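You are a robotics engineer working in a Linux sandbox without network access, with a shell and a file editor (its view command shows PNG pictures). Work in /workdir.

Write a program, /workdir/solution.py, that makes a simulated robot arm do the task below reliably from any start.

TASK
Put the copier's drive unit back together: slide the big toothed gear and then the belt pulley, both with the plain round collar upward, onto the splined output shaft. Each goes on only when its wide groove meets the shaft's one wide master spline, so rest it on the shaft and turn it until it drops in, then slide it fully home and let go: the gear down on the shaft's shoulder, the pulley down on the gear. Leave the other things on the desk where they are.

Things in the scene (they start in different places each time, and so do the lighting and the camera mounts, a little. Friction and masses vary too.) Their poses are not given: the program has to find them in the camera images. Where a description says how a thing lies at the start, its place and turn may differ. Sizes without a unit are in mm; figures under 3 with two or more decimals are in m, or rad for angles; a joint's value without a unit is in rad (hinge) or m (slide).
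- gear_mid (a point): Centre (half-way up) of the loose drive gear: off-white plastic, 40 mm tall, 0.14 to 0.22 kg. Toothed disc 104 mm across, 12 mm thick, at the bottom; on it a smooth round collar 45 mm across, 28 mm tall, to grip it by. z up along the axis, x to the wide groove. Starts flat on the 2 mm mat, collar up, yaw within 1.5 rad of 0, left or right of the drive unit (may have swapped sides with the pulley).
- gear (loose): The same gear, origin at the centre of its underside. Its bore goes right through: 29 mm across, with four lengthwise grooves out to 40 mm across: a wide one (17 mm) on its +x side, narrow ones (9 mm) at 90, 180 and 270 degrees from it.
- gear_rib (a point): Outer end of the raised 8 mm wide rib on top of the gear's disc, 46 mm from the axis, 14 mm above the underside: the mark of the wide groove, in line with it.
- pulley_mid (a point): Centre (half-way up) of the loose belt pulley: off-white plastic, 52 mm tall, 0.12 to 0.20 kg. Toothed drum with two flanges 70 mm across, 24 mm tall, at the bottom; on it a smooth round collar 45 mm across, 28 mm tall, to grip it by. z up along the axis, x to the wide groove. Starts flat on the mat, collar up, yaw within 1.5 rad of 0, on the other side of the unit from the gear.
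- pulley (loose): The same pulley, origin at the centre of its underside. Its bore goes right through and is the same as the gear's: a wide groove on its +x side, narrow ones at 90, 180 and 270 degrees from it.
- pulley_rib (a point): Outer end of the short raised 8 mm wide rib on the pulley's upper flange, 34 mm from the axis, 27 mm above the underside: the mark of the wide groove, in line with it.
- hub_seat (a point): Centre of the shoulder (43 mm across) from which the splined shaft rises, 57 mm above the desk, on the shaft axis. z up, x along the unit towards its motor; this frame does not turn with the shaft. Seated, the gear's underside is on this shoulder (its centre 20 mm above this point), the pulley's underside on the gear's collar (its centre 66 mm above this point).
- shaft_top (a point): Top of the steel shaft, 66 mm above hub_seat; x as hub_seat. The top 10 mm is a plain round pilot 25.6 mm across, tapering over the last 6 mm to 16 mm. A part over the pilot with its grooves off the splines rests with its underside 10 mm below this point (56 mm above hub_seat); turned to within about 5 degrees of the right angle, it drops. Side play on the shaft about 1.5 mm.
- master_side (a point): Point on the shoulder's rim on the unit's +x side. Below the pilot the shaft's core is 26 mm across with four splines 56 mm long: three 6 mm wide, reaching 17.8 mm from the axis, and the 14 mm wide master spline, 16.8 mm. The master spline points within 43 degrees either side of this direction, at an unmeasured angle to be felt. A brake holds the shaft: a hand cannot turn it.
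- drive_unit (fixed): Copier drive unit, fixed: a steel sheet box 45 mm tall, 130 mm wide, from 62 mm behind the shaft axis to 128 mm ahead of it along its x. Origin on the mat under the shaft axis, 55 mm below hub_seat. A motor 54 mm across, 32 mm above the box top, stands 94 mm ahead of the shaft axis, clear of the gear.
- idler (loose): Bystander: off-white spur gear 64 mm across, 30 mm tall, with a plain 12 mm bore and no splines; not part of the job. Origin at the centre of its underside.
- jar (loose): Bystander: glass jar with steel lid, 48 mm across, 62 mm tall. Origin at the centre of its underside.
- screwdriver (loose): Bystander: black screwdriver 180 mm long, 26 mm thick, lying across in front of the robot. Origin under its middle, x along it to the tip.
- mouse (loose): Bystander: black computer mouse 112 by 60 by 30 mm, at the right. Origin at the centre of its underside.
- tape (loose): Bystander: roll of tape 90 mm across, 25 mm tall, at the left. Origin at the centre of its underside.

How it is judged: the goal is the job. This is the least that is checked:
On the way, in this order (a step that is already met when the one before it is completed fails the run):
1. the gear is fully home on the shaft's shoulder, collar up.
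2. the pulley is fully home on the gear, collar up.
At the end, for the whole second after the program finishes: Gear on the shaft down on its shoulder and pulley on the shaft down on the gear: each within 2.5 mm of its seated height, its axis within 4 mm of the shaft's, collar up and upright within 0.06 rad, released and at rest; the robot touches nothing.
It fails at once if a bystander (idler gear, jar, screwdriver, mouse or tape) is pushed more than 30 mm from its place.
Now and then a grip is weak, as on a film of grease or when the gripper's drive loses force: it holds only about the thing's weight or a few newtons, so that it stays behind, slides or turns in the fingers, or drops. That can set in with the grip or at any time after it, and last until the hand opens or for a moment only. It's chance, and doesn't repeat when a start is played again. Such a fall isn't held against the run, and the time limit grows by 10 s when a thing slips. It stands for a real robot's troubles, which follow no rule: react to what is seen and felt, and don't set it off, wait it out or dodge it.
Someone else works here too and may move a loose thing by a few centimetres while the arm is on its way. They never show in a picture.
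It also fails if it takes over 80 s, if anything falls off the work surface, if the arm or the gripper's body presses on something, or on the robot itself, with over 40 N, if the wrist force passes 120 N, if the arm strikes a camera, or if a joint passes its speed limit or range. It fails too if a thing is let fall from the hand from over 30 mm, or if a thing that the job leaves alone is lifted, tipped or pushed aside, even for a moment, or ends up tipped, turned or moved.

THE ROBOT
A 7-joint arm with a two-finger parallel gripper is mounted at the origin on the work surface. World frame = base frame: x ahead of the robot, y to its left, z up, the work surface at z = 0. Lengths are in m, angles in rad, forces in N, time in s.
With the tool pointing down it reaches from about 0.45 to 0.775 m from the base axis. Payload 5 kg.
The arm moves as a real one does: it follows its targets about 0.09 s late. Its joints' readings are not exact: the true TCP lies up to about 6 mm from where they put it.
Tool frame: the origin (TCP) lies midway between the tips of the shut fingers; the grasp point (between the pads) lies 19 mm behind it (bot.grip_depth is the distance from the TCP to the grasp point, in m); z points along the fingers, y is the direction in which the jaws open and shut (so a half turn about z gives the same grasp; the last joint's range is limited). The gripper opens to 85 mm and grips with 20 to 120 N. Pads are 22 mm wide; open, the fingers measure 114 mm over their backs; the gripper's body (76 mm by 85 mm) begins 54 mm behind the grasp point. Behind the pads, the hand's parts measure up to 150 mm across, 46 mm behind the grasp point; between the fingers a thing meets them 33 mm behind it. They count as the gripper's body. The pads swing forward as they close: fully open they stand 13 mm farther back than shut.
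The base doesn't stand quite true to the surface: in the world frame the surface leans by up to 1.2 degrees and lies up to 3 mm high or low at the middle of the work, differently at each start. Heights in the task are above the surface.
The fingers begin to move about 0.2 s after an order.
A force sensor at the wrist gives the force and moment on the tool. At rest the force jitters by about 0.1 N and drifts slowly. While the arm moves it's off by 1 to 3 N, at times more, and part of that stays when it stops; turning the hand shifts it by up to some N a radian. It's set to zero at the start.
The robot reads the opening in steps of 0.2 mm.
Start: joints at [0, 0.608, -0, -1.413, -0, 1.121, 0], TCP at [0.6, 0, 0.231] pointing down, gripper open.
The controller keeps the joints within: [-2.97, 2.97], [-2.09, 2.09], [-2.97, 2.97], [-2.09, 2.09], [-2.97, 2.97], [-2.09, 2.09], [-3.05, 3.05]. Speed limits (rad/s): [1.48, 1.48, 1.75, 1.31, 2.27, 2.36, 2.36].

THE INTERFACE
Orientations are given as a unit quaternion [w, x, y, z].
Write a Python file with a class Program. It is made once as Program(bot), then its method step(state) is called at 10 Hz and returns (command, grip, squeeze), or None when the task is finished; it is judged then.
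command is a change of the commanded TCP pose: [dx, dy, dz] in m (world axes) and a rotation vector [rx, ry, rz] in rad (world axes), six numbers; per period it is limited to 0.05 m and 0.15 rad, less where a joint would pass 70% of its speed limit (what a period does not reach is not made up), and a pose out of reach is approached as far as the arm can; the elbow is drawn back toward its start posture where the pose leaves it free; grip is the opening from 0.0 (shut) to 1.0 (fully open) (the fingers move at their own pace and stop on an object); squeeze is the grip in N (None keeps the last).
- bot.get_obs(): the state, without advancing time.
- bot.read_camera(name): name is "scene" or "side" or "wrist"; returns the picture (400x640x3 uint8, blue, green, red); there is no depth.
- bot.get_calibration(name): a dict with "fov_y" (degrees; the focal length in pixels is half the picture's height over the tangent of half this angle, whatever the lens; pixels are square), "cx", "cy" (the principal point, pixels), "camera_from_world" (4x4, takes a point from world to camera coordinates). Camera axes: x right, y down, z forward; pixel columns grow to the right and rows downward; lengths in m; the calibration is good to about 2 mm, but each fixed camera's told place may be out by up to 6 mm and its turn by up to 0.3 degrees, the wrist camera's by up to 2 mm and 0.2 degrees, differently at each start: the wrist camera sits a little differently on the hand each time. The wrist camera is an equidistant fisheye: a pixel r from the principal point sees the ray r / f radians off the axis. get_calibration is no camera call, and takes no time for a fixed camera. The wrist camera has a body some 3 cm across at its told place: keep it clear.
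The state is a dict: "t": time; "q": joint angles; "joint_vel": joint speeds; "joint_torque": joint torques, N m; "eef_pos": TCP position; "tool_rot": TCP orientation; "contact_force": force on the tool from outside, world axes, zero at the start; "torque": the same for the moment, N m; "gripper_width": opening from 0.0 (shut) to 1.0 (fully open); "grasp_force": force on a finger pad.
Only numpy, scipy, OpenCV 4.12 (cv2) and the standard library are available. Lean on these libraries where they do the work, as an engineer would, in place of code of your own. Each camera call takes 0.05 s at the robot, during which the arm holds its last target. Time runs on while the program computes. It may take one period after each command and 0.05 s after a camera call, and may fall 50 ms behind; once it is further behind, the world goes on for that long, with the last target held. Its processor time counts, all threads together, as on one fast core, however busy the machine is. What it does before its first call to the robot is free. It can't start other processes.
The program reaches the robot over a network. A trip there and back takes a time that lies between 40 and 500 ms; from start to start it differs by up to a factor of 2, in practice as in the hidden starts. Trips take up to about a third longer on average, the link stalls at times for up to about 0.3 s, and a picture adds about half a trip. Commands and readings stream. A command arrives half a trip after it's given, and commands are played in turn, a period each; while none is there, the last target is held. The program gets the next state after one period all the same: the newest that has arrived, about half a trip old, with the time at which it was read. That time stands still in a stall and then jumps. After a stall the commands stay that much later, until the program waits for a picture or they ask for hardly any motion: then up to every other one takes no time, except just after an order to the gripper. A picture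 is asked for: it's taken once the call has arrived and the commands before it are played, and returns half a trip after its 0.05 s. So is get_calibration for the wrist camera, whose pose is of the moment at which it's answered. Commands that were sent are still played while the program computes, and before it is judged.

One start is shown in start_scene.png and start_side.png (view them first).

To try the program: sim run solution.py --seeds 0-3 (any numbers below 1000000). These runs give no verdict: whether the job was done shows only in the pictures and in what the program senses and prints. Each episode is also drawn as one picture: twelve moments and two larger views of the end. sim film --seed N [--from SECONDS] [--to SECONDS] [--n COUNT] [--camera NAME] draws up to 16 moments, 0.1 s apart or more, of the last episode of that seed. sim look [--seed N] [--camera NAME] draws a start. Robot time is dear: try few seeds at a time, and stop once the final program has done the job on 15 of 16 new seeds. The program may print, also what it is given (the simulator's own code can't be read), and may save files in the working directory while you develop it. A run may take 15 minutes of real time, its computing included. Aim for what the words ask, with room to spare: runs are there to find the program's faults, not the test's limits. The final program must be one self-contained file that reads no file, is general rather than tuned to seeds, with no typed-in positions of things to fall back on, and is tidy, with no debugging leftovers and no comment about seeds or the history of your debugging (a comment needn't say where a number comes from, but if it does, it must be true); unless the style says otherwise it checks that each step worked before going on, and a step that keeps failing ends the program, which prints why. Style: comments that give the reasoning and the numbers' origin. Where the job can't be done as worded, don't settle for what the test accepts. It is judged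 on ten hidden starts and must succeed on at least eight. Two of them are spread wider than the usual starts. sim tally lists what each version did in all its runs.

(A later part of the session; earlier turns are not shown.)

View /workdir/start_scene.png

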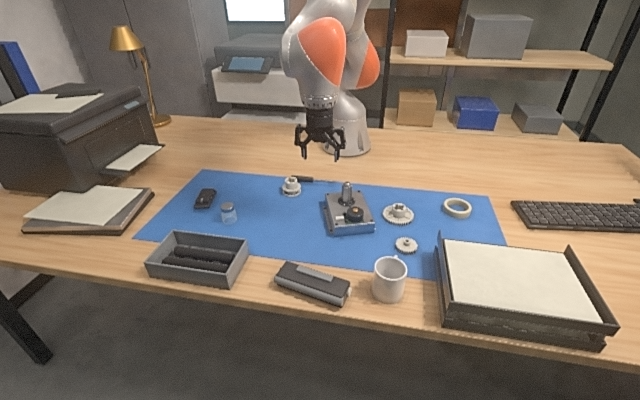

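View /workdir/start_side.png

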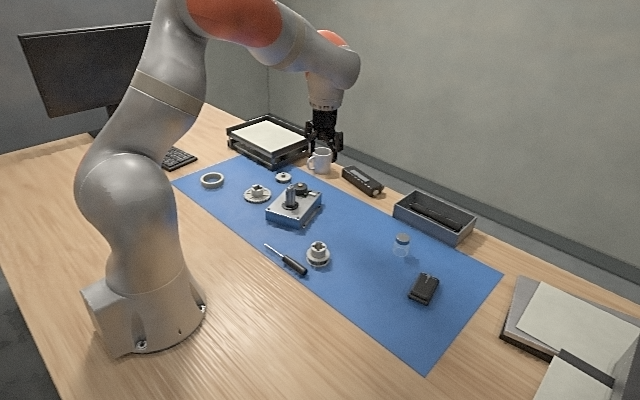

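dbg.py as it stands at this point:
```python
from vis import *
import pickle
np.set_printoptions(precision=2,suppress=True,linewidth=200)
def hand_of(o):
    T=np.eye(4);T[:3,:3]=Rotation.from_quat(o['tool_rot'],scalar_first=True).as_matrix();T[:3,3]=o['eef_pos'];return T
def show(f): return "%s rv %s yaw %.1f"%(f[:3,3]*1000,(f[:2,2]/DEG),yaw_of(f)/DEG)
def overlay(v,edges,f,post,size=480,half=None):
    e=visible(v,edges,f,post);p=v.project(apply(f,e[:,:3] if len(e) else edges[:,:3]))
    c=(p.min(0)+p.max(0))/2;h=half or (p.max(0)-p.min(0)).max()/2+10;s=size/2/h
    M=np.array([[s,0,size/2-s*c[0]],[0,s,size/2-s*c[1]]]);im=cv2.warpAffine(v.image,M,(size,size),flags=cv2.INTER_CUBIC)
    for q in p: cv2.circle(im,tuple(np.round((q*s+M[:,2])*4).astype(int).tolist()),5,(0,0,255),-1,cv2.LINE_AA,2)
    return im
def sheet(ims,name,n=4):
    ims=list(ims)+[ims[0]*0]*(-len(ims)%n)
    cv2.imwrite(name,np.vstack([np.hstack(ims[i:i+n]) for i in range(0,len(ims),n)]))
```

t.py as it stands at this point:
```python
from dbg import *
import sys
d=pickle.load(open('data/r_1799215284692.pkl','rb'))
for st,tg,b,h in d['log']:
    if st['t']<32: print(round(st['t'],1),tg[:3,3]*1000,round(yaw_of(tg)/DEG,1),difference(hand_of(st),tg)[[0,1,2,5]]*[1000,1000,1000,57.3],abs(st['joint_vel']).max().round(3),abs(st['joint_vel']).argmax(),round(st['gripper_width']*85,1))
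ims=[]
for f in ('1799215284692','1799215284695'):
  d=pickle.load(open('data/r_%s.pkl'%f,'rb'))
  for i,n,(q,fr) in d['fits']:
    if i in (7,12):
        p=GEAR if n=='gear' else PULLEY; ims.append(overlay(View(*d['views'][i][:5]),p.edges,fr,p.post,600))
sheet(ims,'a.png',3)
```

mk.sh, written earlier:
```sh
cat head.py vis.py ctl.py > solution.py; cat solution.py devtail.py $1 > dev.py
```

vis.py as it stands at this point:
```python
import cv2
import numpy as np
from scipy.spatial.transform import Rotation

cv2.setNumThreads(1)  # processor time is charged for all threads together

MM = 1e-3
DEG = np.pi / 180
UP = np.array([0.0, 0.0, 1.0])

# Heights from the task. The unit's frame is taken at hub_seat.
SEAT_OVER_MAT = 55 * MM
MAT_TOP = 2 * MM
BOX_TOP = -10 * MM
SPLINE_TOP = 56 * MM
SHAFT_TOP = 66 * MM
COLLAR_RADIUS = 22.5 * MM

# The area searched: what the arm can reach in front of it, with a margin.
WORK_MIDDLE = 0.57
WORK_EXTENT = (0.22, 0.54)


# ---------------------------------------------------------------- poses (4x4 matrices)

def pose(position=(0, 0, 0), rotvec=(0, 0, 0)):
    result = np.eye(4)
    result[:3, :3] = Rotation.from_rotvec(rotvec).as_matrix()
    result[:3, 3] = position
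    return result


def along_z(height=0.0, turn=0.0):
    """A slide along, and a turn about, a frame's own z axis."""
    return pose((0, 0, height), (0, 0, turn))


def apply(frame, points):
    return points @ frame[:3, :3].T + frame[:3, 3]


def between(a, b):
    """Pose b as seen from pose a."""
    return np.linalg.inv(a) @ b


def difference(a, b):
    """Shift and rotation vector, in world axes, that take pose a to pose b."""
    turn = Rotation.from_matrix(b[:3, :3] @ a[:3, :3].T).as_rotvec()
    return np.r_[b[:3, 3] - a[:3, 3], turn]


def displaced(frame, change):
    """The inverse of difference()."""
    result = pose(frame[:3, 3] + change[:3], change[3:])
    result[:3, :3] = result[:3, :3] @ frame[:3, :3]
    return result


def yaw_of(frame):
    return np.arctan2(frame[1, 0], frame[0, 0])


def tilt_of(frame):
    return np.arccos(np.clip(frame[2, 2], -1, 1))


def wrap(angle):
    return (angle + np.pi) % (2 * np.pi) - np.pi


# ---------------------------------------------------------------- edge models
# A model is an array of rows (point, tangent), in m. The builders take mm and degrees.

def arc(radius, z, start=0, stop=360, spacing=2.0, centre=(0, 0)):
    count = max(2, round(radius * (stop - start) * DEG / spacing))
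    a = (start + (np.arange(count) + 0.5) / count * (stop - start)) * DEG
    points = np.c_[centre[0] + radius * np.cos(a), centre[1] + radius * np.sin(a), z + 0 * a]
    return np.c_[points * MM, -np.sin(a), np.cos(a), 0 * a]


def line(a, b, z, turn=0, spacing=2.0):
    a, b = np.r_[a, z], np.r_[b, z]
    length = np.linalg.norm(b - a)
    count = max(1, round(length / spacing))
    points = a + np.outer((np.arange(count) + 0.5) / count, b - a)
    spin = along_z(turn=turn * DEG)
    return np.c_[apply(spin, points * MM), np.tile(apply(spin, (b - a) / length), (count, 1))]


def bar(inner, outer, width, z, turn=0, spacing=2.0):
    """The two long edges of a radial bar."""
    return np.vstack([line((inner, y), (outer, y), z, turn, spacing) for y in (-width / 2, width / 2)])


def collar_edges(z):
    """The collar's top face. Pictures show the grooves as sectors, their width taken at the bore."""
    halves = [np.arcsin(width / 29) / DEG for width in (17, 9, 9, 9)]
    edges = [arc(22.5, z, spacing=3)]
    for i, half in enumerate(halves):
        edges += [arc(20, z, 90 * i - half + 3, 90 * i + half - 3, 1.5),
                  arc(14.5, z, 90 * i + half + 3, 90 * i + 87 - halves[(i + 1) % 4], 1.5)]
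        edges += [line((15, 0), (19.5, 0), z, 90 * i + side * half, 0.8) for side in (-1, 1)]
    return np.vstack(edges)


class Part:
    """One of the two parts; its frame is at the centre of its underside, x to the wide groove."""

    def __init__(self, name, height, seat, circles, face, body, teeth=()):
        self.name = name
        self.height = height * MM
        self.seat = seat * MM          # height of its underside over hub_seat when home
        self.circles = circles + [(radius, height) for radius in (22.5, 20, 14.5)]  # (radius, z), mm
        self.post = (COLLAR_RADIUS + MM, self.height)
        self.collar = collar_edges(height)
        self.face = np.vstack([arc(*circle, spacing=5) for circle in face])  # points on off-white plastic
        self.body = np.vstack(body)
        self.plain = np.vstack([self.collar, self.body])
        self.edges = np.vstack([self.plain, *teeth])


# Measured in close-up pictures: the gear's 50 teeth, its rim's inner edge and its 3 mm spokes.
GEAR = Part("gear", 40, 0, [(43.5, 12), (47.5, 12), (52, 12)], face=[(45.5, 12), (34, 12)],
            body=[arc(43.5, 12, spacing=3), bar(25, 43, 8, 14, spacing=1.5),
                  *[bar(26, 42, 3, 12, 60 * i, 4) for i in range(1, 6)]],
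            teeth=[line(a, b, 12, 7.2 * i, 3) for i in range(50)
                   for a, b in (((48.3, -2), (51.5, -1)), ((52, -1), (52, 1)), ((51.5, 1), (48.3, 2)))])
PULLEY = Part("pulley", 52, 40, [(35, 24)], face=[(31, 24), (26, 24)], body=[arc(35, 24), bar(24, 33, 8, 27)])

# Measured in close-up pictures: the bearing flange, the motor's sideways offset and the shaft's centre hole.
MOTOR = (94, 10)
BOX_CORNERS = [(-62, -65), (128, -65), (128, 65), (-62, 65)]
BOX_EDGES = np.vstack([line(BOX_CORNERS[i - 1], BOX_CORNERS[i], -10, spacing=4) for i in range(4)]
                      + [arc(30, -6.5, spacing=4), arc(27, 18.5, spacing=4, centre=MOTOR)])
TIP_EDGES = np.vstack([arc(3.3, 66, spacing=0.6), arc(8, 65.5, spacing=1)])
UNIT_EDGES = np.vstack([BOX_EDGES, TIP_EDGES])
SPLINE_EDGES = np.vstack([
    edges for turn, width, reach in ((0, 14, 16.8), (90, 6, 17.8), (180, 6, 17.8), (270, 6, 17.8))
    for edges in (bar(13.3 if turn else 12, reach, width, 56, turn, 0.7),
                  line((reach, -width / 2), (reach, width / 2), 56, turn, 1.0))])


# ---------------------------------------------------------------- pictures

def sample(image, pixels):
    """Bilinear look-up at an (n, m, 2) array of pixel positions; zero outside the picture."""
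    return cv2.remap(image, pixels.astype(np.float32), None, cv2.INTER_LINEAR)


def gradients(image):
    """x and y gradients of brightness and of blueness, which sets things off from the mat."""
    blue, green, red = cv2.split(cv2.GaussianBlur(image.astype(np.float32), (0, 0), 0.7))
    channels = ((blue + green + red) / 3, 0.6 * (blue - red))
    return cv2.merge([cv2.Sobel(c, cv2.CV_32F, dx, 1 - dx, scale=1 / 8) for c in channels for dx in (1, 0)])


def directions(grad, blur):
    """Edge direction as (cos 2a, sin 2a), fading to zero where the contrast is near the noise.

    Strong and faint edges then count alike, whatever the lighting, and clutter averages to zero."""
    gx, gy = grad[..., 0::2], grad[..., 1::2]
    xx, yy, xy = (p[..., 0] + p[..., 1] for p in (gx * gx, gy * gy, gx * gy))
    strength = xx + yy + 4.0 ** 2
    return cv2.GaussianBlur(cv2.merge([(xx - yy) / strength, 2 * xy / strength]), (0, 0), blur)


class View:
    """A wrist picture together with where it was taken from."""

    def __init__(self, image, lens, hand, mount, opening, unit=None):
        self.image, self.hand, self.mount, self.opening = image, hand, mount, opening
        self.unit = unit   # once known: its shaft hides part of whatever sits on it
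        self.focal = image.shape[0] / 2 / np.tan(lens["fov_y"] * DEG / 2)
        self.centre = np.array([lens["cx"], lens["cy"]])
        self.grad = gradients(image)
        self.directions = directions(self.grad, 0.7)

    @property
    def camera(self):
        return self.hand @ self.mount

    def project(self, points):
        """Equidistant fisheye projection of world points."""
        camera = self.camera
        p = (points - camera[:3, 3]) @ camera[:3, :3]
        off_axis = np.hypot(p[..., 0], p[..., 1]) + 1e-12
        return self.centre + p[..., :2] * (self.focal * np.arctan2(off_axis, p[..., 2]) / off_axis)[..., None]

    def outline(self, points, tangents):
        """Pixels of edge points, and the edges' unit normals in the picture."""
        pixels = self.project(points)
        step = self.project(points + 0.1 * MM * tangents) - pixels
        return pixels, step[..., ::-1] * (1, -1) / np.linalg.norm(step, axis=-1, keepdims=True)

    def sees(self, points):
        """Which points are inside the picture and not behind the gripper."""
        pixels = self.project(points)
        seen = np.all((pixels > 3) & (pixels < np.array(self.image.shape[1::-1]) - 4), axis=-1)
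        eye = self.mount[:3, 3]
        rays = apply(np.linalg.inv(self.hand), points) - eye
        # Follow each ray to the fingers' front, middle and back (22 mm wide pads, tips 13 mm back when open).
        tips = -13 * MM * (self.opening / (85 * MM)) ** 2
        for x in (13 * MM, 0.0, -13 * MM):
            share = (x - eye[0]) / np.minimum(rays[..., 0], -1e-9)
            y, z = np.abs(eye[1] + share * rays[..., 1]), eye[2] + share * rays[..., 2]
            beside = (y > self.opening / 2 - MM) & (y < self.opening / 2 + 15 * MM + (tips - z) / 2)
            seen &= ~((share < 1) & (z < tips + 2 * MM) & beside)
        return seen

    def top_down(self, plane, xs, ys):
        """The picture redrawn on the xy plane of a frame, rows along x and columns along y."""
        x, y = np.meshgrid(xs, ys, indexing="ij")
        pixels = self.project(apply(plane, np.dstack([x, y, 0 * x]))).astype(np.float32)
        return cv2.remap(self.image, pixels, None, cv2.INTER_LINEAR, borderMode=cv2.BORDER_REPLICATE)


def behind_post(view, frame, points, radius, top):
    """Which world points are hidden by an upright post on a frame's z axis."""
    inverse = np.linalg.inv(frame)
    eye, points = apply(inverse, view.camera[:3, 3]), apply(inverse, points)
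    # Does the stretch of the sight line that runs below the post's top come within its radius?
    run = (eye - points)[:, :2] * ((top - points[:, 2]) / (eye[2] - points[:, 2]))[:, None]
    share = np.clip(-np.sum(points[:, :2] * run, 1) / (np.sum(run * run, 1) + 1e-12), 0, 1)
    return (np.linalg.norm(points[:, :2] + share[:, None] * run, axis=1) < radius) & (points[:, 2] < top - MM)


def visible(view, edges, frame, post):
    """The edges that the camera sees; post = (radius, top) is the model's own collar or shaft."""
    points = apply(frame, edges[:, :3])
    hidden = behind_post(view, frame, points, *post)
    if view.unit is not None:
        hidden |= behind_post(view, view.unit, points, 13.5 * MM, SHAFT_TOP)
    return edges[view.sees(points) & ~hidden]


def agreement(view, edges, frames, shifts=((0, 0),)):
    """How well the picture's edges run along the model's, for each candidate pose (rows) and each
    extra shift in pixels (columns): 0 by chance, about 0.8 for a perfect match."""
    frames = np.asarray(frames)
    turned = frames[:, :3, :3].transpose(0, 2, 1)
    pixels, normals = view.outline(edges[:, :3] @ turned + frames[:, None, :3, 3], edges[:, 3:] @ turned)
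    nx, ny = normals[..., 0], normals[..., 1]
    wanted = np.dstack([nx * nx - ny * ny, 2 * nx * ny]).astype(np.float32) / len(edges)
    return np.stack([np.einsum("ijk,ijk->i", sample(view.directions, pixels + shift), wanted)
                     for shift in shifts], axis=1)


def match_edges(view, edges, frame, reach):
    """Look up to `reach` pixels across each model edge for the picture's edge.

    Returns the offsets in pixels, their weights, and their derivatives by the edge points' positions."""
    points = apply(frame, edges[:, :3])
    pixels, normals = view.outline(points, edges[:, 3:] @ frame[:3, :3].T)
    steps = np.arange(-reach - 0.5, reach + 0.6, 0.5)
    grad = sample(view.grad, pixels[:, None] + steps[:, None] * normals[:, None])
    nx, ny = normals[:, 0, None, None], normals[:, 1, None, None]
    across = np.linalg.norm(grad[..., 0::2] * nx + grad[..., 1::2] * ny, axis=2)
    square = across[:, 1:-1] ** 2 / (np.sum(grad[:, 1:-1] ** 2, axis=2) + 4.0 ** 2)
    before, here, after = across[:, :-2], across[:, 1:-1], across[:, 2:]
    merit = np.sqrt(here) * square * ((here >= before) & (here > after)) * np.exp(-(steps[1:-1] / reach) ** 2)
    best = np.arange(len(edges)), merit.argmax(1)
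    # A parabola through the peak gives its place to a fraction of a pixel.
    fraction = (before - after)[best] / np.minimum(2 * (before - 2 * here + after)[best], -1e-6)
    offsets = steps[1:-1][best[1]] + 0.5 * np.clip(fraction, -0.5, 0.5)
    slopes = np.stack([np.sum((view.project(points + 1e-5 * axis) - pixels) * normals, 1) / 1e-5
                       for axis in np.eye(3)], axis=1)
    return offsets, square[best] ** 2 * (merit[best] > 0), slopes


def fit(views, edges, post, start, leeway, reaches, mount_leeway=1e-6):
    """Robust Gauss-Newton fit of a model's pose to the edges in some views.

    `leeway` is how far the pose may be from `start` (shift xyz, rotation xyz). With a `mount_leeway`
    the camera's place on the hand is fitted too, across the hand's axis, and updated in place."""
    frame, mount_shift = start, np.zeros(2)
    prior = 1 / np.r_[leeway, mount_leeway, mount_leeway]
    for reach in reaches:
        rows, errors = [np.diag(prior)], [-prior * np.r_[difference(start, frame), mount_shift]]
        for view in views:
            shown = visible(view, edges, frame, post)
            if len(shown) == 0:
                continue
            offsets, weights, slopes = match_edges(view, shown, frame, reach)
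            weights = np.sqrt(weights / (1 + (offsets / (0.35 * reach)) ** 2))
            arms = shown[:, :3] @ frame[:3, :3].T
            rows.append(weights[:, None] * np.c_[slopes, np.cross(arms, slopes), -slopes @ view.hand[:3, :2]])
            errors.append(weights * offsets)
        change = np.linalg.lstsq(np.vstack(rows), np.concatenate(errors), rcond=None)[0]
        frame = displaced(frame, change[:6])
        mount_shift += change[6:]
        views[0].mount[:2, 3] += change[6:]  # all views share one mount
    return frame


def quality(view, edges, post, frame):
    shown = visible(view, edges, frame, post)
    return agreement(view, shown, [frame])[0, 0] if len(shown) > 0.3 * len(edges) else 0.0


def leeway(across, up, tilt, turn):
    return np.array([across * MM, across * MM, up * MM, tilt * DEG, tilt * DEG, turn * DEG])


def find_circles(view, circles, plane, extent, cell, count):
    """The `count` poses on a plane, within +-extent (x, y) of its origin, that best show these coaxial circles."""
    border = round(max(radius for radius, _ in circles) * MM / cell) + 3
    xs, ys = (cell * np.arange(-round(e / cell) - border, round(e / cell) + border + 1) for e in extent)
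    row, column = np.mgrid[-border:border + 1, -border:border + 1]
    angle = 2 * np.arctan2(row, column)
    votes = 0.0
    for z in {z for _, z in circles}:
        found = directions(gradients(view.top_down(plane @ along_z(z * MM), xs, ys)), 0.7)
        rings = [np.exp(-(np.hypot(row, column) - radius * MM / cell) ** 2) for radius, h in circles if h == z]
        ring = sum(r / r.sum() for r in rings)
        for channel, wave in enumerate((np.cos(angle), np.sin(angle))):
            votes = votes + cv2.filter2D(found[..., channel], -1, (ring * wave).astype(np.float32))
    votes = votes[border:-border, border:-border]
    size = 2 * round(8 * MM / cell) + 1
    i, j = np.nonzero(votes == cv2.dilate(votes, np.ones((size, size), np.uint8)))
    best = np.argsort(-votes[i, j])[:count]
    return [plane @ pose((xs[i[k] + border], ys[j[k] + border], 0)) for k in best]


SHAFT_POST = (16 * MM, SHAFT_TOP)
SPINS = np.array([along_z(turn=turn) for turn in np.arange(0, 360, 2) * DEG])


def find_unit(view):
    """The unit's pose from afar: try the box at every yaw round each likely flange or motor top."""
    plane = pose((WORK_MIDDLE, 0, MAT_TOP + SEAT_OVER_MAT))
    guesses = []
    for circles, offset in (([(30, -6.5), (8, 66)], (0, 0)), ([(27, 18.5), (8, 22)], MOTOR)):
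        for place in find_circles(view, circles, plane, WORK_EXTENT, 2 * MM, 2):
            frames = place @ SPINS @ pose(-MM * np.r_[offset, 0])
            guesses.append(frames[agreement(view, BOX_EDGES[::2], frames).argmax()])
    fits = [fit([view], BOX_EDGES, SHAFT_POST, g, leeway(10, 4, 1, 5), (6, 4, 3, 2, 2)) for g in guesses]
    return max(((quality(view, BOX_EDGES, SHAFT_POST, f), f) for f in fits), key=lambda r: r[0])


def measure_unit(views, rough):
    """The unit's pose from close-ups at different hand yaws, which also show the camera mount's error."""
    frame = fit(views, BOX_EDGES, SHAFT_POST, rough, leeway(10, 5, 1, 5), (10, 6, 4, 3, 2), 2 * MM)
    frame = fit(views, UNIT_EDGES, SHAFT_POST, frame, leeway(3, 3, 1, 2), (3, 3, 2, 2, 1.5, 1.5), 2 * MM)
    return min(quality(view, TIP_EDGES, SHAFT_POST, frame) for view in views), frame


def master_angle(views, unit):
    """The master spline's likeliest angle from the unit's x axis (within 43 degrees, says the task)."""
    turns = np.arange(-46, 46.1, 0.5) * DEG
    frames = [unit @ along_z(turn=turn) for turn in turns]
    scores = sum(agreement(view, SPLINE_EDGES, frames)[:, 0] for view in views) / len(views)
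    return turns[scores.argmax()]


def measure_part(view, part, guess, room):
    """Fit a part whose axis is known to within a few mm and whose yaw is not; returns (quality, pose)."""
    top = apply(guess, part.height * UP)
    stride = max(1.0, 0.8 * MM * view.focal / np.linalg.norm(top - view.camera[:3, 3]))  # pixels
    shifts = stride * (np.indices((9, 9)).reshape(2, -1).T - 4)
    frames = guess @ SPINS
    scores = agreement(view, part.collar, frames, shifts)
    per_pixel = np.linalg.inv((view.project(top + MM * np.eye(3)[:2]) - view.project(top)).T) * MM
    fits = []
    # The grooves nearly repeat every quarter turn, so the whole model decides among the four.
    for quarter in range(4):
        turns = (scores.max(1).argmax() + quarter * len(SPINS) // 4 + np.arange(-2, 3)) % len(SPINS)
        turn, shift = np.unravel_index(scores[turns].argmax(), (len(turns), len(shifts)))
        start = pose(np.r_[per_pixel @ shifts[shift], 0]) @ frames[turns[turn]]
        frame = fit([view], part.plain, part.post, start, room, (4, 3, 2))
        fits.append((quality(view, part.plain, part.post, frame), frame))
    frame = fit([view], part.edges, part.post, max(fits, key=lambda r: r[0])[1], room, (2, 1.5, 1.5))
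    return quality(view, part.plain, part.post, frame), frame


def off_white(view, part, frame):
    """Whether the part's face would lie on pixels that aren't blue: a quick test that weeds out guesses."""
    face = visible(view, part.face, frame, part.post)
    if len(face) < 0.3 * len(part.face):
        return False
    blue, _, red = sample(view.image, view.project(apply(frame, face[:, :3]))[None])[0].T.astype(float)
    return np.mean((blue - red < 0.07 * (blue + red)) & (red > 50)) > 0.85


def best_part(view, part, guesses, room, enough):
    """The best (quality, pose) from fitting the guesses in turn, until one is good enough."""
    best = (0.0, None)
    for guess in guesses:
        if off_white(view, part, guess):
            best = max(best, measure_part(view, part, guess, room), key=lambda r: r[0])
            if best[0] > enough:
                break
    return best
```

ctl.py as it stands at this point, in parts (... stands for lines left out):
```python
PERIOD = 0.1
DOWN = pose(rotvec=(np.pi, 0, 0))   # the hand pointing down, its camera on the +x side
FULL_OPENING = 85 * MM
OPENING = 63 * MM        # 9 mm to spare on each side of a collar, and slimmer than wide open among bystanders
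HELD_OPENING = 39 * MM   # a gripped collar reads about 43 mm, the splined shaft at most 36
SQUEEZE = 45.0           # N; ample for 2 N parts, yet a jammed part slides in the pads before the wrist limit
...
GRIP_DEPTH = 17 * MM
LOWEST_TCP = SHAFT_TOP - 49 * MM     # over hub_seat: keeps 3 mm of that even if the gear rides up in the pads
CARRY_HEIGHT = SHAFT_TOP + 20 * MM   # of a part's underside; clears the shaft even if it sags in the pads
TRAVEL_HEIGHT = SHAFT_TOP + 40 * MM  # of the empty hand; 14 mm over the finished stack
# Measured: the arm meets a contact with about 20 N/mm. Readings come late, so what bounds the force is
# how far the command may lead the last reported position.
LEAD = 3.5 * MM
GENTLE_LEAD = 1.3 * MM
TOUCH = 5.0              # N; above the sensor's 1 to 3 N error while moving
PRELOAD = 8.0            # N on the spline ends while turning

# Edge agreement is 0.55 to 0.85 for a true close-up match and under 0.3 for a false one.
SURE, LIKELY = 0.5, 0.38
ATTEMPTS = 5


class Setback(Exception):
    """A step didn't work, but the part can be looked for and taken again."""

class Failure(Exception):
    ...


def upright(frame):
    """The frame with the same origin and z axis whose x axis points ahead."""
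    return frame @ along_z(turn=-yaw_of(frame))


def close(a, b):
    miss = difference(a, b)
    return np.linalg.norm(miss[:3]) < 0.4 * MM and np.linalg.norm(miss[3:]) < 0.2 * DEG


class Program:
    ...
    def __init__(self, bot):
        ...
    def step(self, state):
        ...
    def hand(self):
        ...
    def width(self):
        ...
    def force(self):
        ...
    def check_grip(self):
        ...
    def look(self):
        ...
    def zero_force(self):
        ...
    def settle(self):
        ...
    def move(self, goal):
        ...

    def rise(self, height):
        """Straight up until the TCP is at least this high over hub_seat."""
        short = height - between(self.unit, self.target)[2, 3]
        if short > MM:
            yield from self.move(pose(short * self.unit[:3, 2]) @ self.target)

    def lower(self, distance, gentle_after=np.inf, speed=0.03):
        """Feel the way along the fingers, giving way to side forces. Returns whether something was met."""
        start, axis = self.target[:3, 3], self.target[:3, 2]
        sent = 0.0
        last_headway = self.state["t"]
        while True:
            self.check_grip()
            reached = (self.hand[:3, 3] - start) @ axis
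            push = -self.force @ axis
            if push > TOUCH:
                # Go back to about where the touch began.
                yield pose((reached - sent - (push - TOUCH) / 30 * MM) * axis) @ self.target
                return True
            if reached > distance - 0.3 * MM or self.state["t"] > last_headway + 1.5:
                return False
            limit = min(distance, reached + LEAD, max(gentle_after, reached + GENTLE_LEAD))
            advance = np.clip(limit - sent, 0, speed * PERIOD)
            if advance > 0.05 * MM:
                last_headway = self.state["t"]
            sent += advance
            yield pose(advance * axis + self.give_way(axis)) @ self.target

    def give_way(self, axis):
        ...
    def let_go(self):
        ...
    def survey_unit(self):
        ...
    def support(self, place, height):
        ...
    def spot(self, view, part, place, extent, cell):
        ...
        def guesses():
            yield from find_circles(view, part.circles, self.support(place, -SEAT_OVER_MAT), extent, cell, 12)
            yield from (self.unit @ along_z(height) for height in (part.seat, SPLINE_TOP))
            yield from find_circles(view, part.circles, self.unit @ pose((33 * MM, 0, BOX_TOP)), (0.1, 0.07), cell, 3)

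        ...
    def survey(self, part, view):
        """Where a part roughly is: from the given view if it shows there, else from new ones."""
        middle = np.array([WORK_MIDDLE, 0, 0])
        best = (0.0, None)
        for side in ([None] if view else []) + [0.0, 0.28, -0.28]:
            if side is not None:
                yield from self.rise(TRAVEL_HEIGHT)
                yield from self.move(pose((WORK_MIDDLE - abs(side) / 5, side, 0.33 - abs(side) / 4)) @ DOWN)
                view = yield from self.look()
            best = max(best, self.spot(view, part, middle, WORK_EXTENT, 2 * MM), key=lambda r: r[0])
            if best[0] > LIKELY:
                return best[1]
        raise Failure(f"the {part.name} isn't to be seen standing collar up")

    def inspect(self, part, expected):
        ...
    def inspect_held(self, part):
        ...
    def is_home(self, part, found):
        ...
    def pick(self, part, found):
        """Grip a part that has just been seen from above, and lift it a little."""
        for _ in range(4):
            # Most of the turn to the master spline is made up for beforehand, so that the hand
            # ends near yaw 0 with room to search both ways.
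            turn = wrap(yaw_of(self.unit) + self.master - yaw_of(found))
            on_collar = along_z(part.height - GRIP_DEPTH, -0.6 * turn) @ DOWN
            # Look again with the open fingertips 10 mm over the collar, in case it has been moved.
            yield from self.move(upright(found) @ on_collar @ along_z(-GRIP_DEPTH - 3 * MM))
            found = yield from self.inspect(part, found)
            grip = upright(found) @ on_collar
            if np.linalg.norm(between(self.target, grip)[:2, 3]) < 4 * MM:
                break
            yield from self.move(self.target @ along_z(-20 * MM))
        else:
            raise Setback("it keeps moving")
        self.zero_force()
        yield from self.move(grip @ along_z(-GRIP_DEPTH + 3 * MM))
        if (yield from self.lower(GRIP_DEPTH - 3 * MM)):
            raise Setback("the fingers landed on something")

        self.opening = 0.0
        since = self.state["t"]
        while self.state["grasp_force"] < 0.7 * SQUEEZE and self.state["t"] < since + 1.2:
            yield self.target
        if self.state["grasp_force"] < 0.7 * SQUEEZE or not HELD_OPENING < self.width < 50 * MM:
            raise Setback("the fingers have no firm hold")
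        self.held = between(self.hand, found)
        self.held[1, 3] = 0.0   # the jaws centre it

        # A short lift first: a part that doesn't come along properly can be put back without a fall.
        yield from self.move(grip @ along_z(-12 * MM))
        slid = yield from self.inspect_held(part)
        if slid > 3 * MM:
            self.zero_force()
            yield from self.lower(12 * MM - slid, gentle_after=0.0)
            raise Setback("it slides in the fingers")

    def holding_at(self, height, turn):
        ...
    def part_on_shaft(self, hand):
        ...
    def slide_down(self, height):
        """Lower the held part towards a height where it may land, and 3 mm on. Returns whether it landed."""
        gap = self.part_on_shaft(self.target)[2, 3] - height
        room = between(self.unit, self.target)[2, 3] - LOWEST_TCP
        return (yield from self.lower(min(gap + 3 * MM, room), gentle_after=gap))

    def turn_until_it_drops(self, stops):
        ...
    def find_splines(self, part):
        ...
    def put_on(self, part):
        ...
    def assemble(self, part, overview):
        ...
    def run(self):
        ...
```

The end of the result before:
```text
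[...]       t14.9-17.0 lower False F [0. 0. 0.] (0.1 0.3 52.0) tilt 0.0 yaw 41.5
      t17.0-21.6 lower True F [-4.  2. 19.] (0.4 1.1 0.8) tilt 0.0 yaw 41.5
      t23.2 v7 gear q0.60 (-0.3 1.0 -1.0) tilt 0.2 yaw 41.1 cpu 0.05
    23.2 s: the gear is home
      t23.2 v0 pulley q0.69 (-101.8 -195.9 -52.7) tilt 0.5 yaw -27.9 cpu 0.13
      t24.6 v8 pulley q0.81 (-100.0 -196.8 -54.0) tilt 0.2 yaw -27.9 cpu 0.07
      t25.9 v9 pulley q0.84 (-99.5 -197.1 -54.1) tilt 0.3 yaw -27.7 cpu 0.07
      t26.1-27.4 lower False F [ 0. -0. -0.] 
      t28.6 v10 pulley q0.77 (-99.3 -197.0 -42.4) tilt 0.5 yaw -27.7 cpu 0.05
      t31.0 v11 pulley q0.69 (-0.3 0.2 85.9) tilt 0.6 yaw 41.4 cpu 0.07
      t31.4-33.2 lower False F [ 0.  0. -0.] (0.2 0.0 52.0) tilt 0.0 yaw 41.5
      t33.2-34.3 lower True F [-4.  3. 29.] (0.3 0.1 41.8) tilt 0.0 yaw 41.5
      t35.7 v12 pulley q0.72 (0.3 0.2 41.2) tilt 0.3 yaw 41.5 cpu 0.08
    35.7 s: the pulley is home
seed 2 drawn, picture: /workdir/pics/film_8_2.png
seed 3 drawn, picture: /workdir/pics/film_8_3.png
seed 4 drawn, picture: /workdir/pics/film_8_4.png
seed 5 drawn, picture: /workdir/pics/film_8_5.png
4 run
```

```bash
cd /workdir; cat > t.py <<'E'
from dbg import *
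import glob
def parts(v,p,f): return quality(v,p.collar,p.post,f),quality(v,p.body,p.post,f)
res={}
for fn in sorted(glob.glob('data/r_*'))[2:]:
    d=pickle.load(open(fn,'rb'));u=d['unit'];print(fn,d['views'][0][1]['fov_y'],d['views'][0][3][:3,3]*1000)
    for i,n,(q,f) in d['fits']:
        if f is None: continue
        p,o=(GEAR,PULLEY) if n=='gear' else (PULLEY,GEAR)
        v=View(*d['views'][i][:6])
        q2,f2=measure_part(v,o,f@along_z(p.height-o.height),leeway(5,5,2,5))
        h=between(u,f)[2,3]
        print('  ',i,n,'%.2f'%q,np.array(parts(v,p,f)),'as other %.2f'%q2,np.array(parts(v,o,f2)),off_white(v,o,f2),round(h*1000,1))
    v=View(*d['views'][0][:6]);lev=u@along_z(turn=-yaw_of(u));x,y,_=apply(np.linalg.inv(lev),np.array([WORK_MIDDLE,0,0]))
    for p in (GEAR,PULLEY):
        for k,g in enumerate(find_circles(v,p.circles,lev@pose((x,y,-.055)),WORK_EXTENT,2*MM,12)):
            if off_white(v,p,g):
                q,f=measure_part(v,p,g,leeway(5,5,2,5));print('     cand',p.name,k,'%.2f'%q,np.array(parts(v,p,f)),(f[:3,3]*1000).round())
E
python3 t.py
```

```text
data/r_1799215491605.pkl 61.3765051832159 [  81.73   14.85 -142.5 ]
   0 gear 0.53 [0.5 0.5] as other 0.39 [0.53 0.12] True -59.0
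   3 gear 0.70 [0.76 0.63] as other 0.43 [ 0.75 -0.04] True -55.9
   4 gear 0.69 [0.74 0.61] as other 0.50 [0.76 0.03] True -55.2
   5 gear 0.61 [0.65 0.55] as other 0.50 [0.64 0.12] True -42.6
   6 gear 0.66 [0.65 0.68] as other 0.51 [0.65 0.15] True 86.0
   7 gear 0.56 [0.39 0.68] as other 0.18 [ 0.4  -0.08] True -1.4
   0 pulley 0.65 [0.58 0.73] as other 0.36 [0.56 0.12] False -52.8
   8 pulley 0.75 [0.74 0.76] as other 0.33 [ 0.74 -0.11] False -53.6
   9 pulley 0.77 [0.76 0.78] as other 0.40 [ 0.76 -0.04] False -53.8
   10 pulley 0.73 [0.73 0.74] as other 0.48 [0.73 0.04] False -42.2
   11 pulley 0.72 [0.79 0.51] as other 0.53 [0.8  0.08] False 85.9
   12 pulley 0.71 [0.8  0.54] as other 0.45 [0.8  0.06] False 41.1
     cand gear 0 0.53 [0.54 0.52] [ 483. -231.    3.]
     cand gear 3 0.26 [0.28 0.22] [517. 512.   8.]
     cand gear 8 0.18 [0.19 0.16] [641. -55.   5.]
     cand pulley 3 0.65 [0.59 0.75] [590. 283.   8.]
     cand pulley 4 0.27 [0.18 0.38] [651. -69.   6.]
     cand pulley 5 0.38 [0.53 0.11] [ 483. -222.    0.]
     cand pulley 7 0.35 [0.23 0.51] [555. -31.   1.]
     cand pulley 8 0.23 [0.14 0.34] [651. -61.   1.]
data/r_1799215491649.pkl 61.3765051832159 [  81.73   14.85 -142.5 ]
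   0 gear 0.41 [0.38 0.39] as other 0.26 [ 0.44 -0.06] True -55.0
   3 gear 0.66 [0.71 0.61] as other 0.42 [ 0.72 -0.06] True -54.9
   4 gear 0.64 [0.65 0.63] as other 0.40 [ 0.64 -0.04] True -54.8
   5 gear 0.60 [0.59 0.62] as other 0.44 [0.59 0.02] True -42.6
   6 gear 0.63 [0.59 0.7 ] as other 0.44 [0.6  0.03] True 85.6
   7 gear 0.61 [0.55 0.65] as other 0.30 [ 0.57 -0.01] True -1.1
   0 pulley 0.63 [0.55 0.71] as other 0.33 [0.56 0.06] False -50.9
   8 pulley 0.78 [0.77 0.79] as other 0.37 [ 0.77 -0.06] False -53.6
   9 pulley 0.75 [0.71 0.81] as other 0.41 [0.72 0.02] False -53.7
   10 pulley 0.69 [0.65 0.8 ] as other 0.44 [0.65 0.07] False -41.9
   11 pulley 0.65 [0.62 0.74] as other 0.41 [0.62 0.04] False 86.2
   12 pulley 0.68 [0.75 0.57] as other 0.47 [0.75 0.15] False 41.0
     cand gear 0 0.41 [0.43 0.4 ] [ 493. -413.   -1.]
     cand gear 9 0.15 [0.17 0.12] [460.  68.   1.]
     cand pulley 0 0.63 [0.57 0.72] [456. 257.   7.]
     cand pulley 7 0.25 [ 0.44 -0.09] [ 497. -403.   -1.]
data/r_1799215491676.pkl 61.3765051832159 [  81.73   14.85 -142.5 ]
   0 gear 0.53 [0.52 0.45] as other 0.32 [ 0.57 -0.1 ] True -57.9
   3 gear 0.69 [0.77 0.6 ] as other 0.45 [ 0.77 -0.01] True -55.9
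   4 gear 0.72 [0.79 0.64] as other 0.52 [0.8  0.03] True -55.0
   5 gear 0.77 [0.82 0.68] as other 0.63 [0.82 0.11] True -42.9
   6 gear 0.65 [0.68 0.6 ] as other 0.51 [0.68 0.07] True 86.3
   7 gear 0.60 [0.53 0.65] as other 0.29 [ 0.53 -0.01] True -1.0
   0 pulley 0.69 [0.59 0.76] as other 0.40 [0.61 0.16] False -52.7
   8 pulley 0.81 [0.79 0.84] as other 0.36 [ 0.79 -0.09] False -54.0
   9 pulley 0.84 [0.85 0.81] as other 0.46 [0.85 0.  ] False -54.1
   10 pulley 0.77 [0.79 0.71] as other 0.51 [0.79 0.02] False -42.4
   11 pulley 0.69 [0.68 0.69] as other 0.44 [0.68 0.04] False 85.9
   12 pulley 0.72 [0.77 0.63] as other 0.45 [0.77 0.1 ] False 41.2
     cand gear 0 0.52 [0.57 0.48] [544. 255.   5.]
     cand gear 1 0.27 [0.28 0.26] [543. 486.  11.]
     cand gear 8 0.17 [0.27 0.07] [602. -31.  -8.]
     cand pulley 0 0.68 [0.63 0.78] [ 475. -195.    2.]
     cand pulley 5 0.24 [0.16 0.35] [717. -38.   7.]
     cand pulley 9 0.34 [ 0.57 -0.04] [552. 250.   3.]
     cand pulley 10 0.35 [ 0.57 -0.04] [543. 247.   3.]
data/r_1799215491681.pkl 61.3765051832159 [  81.73   14.85 -142.51]
   0 gear 0.48 [0.4  0.36] as other 0.31 [ 0.51 -0.06] True -57.4
   3 gear 0.69 [0.79 0.59] as other 0.41 [ 0.78 -0.08] True -58.0
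   4 gear 0.69 [0.73 0.64] as other 0.47 [ 0.73 -0.  ] True -57.2
   5 gear 0.64 [0.67 0.6 ] as other 0.51 [0.66 0.09] True -45.2
   6 gear 0.66 [0.66 0.65] as other 0.50 [0.66 0.07] True 86.4
   7 gear 0.62 [0.55 0.67] as other 0.28 [ 0.56 -0.03] True -1.7
   0 pulley 0.56 [0.44 0.58] as other 0.26 [ 0.51 -0.05] False -52.2
   8 pulley 0.81 [0.81 0.82] as other 0.38 [ 0.81 -0.08] False -54.3
   9 pulley 0.73 [0.71 0.76] as other 0.40 [0.71 0.  ] False -53.9
   10 pulley 0.72 [0.71 0.72] as other 0.45 [0.71 0.03] False -53.4
   11 pulley 0.82 [0.81 0.83] as other 0.38 [ 0.81 -0.08] False -54.1
   12 pulley 0.76 [0.74 0.79] as other 0.41 [0.74 0.01] False -53.7
   13 pulley 0.69 [0.69 0.7 ] as other 0.47 [0.69 0.05] False -41.7
   14 pulley 0.70 [0.67 0.78] as other 0.44 [ 0.67 -0.01] False 86.2
   15 pulley 0.71 [0.76 0.62] as other 0.45 [0.77 0.08] False 40.2
     cand gear 0 0.48 [0.51 0.44] [ 499. -286.   -1.]
     cand gear 9 0.19 [0.27 0.1 ] [644. -67.   1.]
     cand pulley 3 0.56 [0.51 0.66] [513. 372.  11.]
     cand pulley 4 0.30 [0.19 0.46] [732. -87.   9.]
     cand pulley 5 0.38 [0.29 0.51] [636. -59.  -2.]
     cand pulley 6 0.31 [ 0.49 -0.02] [ 501. -280.   -2.]
```

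```bash
cd /workdir; python3 - <<'E'
s=open('vis.py').read()
s=s.replace('''def measure_part(view''','''def part_quality(view, part, frame):
    """Collar and body must both match: the two parts' collars are alike."""
    return min(quality(view, edges, part.post, frame) for edges in (part.collar, part.body))


def measure_part(view''')
s=s.replace("    return quality(view, part.plain, part.post, frame), frame","    return part_quality(view, part, frame), frame")
s=s.replace("body=[arc(35, 24),","body=[arc(35.2, 24),")
open('vis.py','w').write(s)
s=open('ctl.py').read()
s=s.replace("""# Edge agreement is 0.55 to 0.85 for a true close-up match and under 0.3 for a false one.
SURE, LIKELY = 0.5, 0.38""","""# Measured edge agreement: mostly 0.5 to 0.8 for a true match, 0.35 at worst from afar; under 0.3 for a false one.
SURE, LIKELY = 0.45, 0.31""")
s=s.replace("""            yield from find_circles(view, part.circles, self.support(place, -SEAT_OVER_MAT), extent, cell, 12)
""","""            on_mat = find_circles(view, part.circles, self.support(place, -SEAT_OVER_MAT), extent, cell, 12)
            yield from (guess for guess in on_mat if not over_box(between(self.unit, guess)))
""")
s=s.replace('''def close(a, b):''','''def over_box(in_unit):
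    return bool(np.all((in_unit[:2, 3] / MM > BOX_CORNERS[0]) & (in_unit[:2, 3] / MM < BOX_CORNERS[2])))


def close(a, b):''')
s=s.replace("""            if best[0] > LIKELY:
                return best[1]
        raise Failure(f"the {part.name} isn't to be seen standing collar up")
""","""            if best[0] > (LIKELY if side is None else SURE):
                break
        if best[0] < LIKELY:
            raise Failure(f"the {part.name} isn't to be seen standing collar up")
        return best[1]
""")
s=s.replace('''    def lower(self, distance, gentle_after=np.inf, speed=0.03):
        """Feel the way along the fingers, giving way to side forces. Returns whether something was met."""
        start, axis = self.target[:3, 3], self.target[:3, 2]
''','''    def lower(self, axis, distance, gentle_after=np.inf):
        """Feel the way along an axis, giving way to side forces. Returns whether something was met."""
        start = self.target[:3, 3]
''').replace("np.clip(limit - sent, 0, speed * PERIOD)","max(limit - sent, 0.0)")
s=s.replace("self.lower(GRIP_DEPTH","self.lower(grip[:3, 2], GRIP_DEPTH").replace("self.lower(12 * MM","self.lower(grip[:3, 2], 12 * MM").replace("self.lower(min(gap + 3 * MM, room), gentle_after=gap)","self.lower(-self.unit[:3, 2], min(gap + 3 * MM, room), gentle_after=gap - MM)")
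s=s.replace("(push - TOUCH) / 30 * MM","(push - TOUCH) / 60 * MM")
open('ctl.py','w').write(s)
E
sh mk.sh; mkdir -p looks; for s in $(seq 100 147); do p=$(sim look --seed $s --camera wrist | awk '{print $2}'); mv $p looks/$s.png; done
cat > t.py <<'E'
from dbg import *
import glob, solution as S
d=pickle.load(open(sorted(glob.glob('data/r_*'))[2],'rb'));lens=d['views'][0][1];mount=d['views'][0][3]
hand=pose((.6,0,.2313))@S.DOWN;ims=[]
for fn in sorted(glob.glob('looks/*')):
    im=cv2.imread(fn);v=S.View(im,lens,hand,mount.copy(),.085);q,u=S.find_unit(v)
    P=S.Program(None);P.unit=u;o='%s unit %.2f %s'%(fn,q,(u[:2,3]*1000).round());im=im.copy()
    for pt in v.project(apply(u,S.UNIT_EDGES[::3,:3])): cv2.circle(im,tuple(pt.round().astype(int).tolist()),1,(0,255,0),-1)
    for p,c in ((S.GEAR,(0,0,255)),(S.PULLEY,(0,255,255))):
        q,f=P.spot(v,p,np.array([WORK_MIDDLE,0,0]),WORK_EXTENT,2*MM);o+=' | %s %.2f'%(p.name,q)
        if f is not None:
            o+=' %s'%(f[:2,3]*1000).round();cv2.circle(im,tuple(v.project(apply(f,UP*p.height)).round().astype(int).tolist()),12,c,2)
    print(o);cv2.putText(im,fn[6:9],(280,390),0,1,(255,255,255),2);ims.append(cv2.resize(im,(320,200),interpolation=cv2.INTER_AREA))
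sheet(ims,'a.png',6)
E
python3 t.py
```

View /workdir/a.png

```text
looks/100.png unit 0.75 [562. -83.] | gear 0.56 [541. 317.] | pulley 0.59 [ 418. -270.]
looks/101.png unit 0.71 [530.  24.] | gear 0.53 [ 547. -208.] | pulley 0.65 [524. 219.]
looks/102.png unit 0.83 [630. -32.] | gear 0.49 [ 564. -372.] | pulley 0.52 [472. 351.]
looks/103.png unit 0.77 [496. -43.] | gear 0.13 [474. -40.] | pulley 0.20 [590.  -2.]
looks/104.png unit 0.81 [561. -24.] | gear 0.45 [486. 416.] | pulley 0.66 [ 469. -171.]
looks/105.png unit 0.84 [645.  -3.] | gear 0.54 [ 500. -242.] | pulley 0.57 [498. 335.]
looks/106.png unit 0.78 [586. -47.] | gear 0.52 [565. 194.] | pulley 0.54 [ 428. -316.]
looks/107.png unit 0.78 [587.   9.] | gear 0.52 [ 436. -287.] | pulley 0.63 [569. 279.]
looks/108.png unit 0.74 [505. -16.] | gear 0.56 [ 571. -297.] | pulley 0.60 [499. 279.]
looks/109.png unit 0.73 [634. 157.] | gear 0.54 [573. 316.] | pulley 0.66 [ 523. -176.]
looks/110.png unit 0.78 [631. 110.] | gear 0.43 [498. 433.] | pulley 0.61 [ 440. -279.]
looks/111.png unit 0.79 [ 620. -105.] | gear 0.53 [584. 235.] | pulley 0.16 [ 622. -103.]
looks/112.png unit 0.79 [524.  86.] | gear 0.47 [457. 282.] | pulley 0.51 [ 457. -265.]
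looks/113.png unit 0.74 [518.  30.] | gear 0.52 [ 521. -370.] | pulley 0.54 [503. 352.]
looks/114.png unit 0.77 [511. -46.] | gear 0.09 [507. -51.] | pulley 0.63 [ 513. -225.]
looks/115.png unit 0.66 [485. -59.] | gear 0.57 [ 535. -212.] | pulley 0.27 [521. 429.]
looks/116.png unit 0.79 [493. -68.] | gear 0.08 [488. -69.] | pulley 0.65 [512. 239.]
looks/117.png unit 0.82 [575. -62.] | gear 0.54 [ 430. -281.] | pulley 0.28 [ 452. -278.]
looks/118.png unit 0.80 [622.  18.] | gear 0.50 [ 569. -363.] | pulley 0.11 [629.  10.]
looks/119.png unit 0.83 [513. -72.] | gear 0.55 [499. 159.] | pulley 0.67 [ 554. -264.]
looks/120.png unit 0.81 [521. -60.] | gear 0.54 [473. 248.] | pulley 0.72 [ 555. -201.]
looks/121.png unit 0.71 [ 602. -145.] | gear 0.49 [ 442. -265.] | pulley 0.11 [ 617. -126.]
looks/122.png unit 0.77 [604. -10.] | gear 0.47 [436. 317.] | pulley 0.68 [ 594. -254.]
looks/123.png unit 0.82 [624.  52.] | gear 0.51 [ 492. -171.] | pulley 0.44 [394. 394.]
looks/124.png unit 0.73 [621. 120.] | gear 0.44 [553. 381.] | pulley 0.52 [ 449. -409.]
looks/125.png unit 0.78 [491.  54.] | gear 0.58 [ 572. -219.] | pulley 0.56 [462. 361.]
looks/126.png unit 0.72 [531. -21.] | gear 0.47 [501. 145.] | pulley 0.57 [ 458. -340.]
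looks/127.png unit 0.79 [563. -66.] | gear 0.49 [497. 312.] | pulley 0.49 [ 431. -385.]
looks/128.png unit 0.78 [ 587. -124.] | gear 0.48 [485. 365.] | pulley 0.66 [ 487. -268.]
looks/129.png unit 0.69 [522.   0.] | gear 0.47 [ 433. -355.] | pulley 0.58 [573. 341.]
looks/130.png unit 0.76 [ 593. -143.] | gear 0.07 [ 679. -143.] | pulley 0.51 [ 587. -367.]
looks/131.png unit 0.80 [586. -36.] | gear 0.37 [425. 363.] | pulley 0.16 [668. -66.]
looks/132.png unit 0.83 [642. 135.] | gear 0.41 [433. 312.] | pulley 0.62 [ 571. -269.]
looks/133.png unit 0.79 [567. -45.] | gear 0.59 [ 587. -205.] | pulley 0.62 [572. 329.]
looks/134.png unit 0.75 [557. 118.] | gear 0.32 [414. 398.] | pulley 0.56 [ 502. -425.]
looks/135.png unit 0.77 [559. -34.] | gear 0.51 [538. 378.] | pulley 0.62 [ 453. -212.]
looks/136.png unit 0.76 [551. -65.] | gear 0.54 [ 497. -243.] | pulley 0.18 [ 508. -239.]
looks/137.png unit 0.77 [ 589. -115.] | gear 0.53 [502. 291.] | pulley 0.57 [ 470. -210.]
looks/138.png unit 0.83 [643. -21.] | gear 0.49 [ 482. -345.] | pulley 0.71 [499. 182.]
looks/139.png unit 0.80 [505. 102.] | gear 0.51 [ 474. -309.] | pulley 0.64 [577. 230.]
looks/140.png unit 0.84 [618. 105.] | gear 0.45 [549. 365.] | pulley 0.62 [ 534. -295.]
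looks/141.png unit 0.84 [609. 138.] | gear 0.55 [ 523. -255.] | pulley 0.57 [548. 388.]
looks/142.png unit 0.73 [641. -30.] | gear 0.45 [469. 358.] | pulley 0.49 [ 495. -383.]
looks/143.png unit 0.79 [645. 137.] | gear 0.46 [ 417. -364.] | pulley 0.61 [587. 312.]
looks/144.png unit 0.82 [497. -22.] | gear 0.52 [ 514. -352.] | pulley 0.60 [465. 262.]
looks/145.png unit 0.78 [514. -88.] | gear 0.52 [ 481. -306.] | pulley 0.58 [487. 353.]
looks/146.png unit 0.80 [547.  25.] | gear 0.45 [ 439. -371.] | pulley 0.60 [560. 328.]
looks/147.png unit 0.77 [540.  50.] | gear 0.49 [532. 336.] | pulley 0.55 [ 438. -365.]
```

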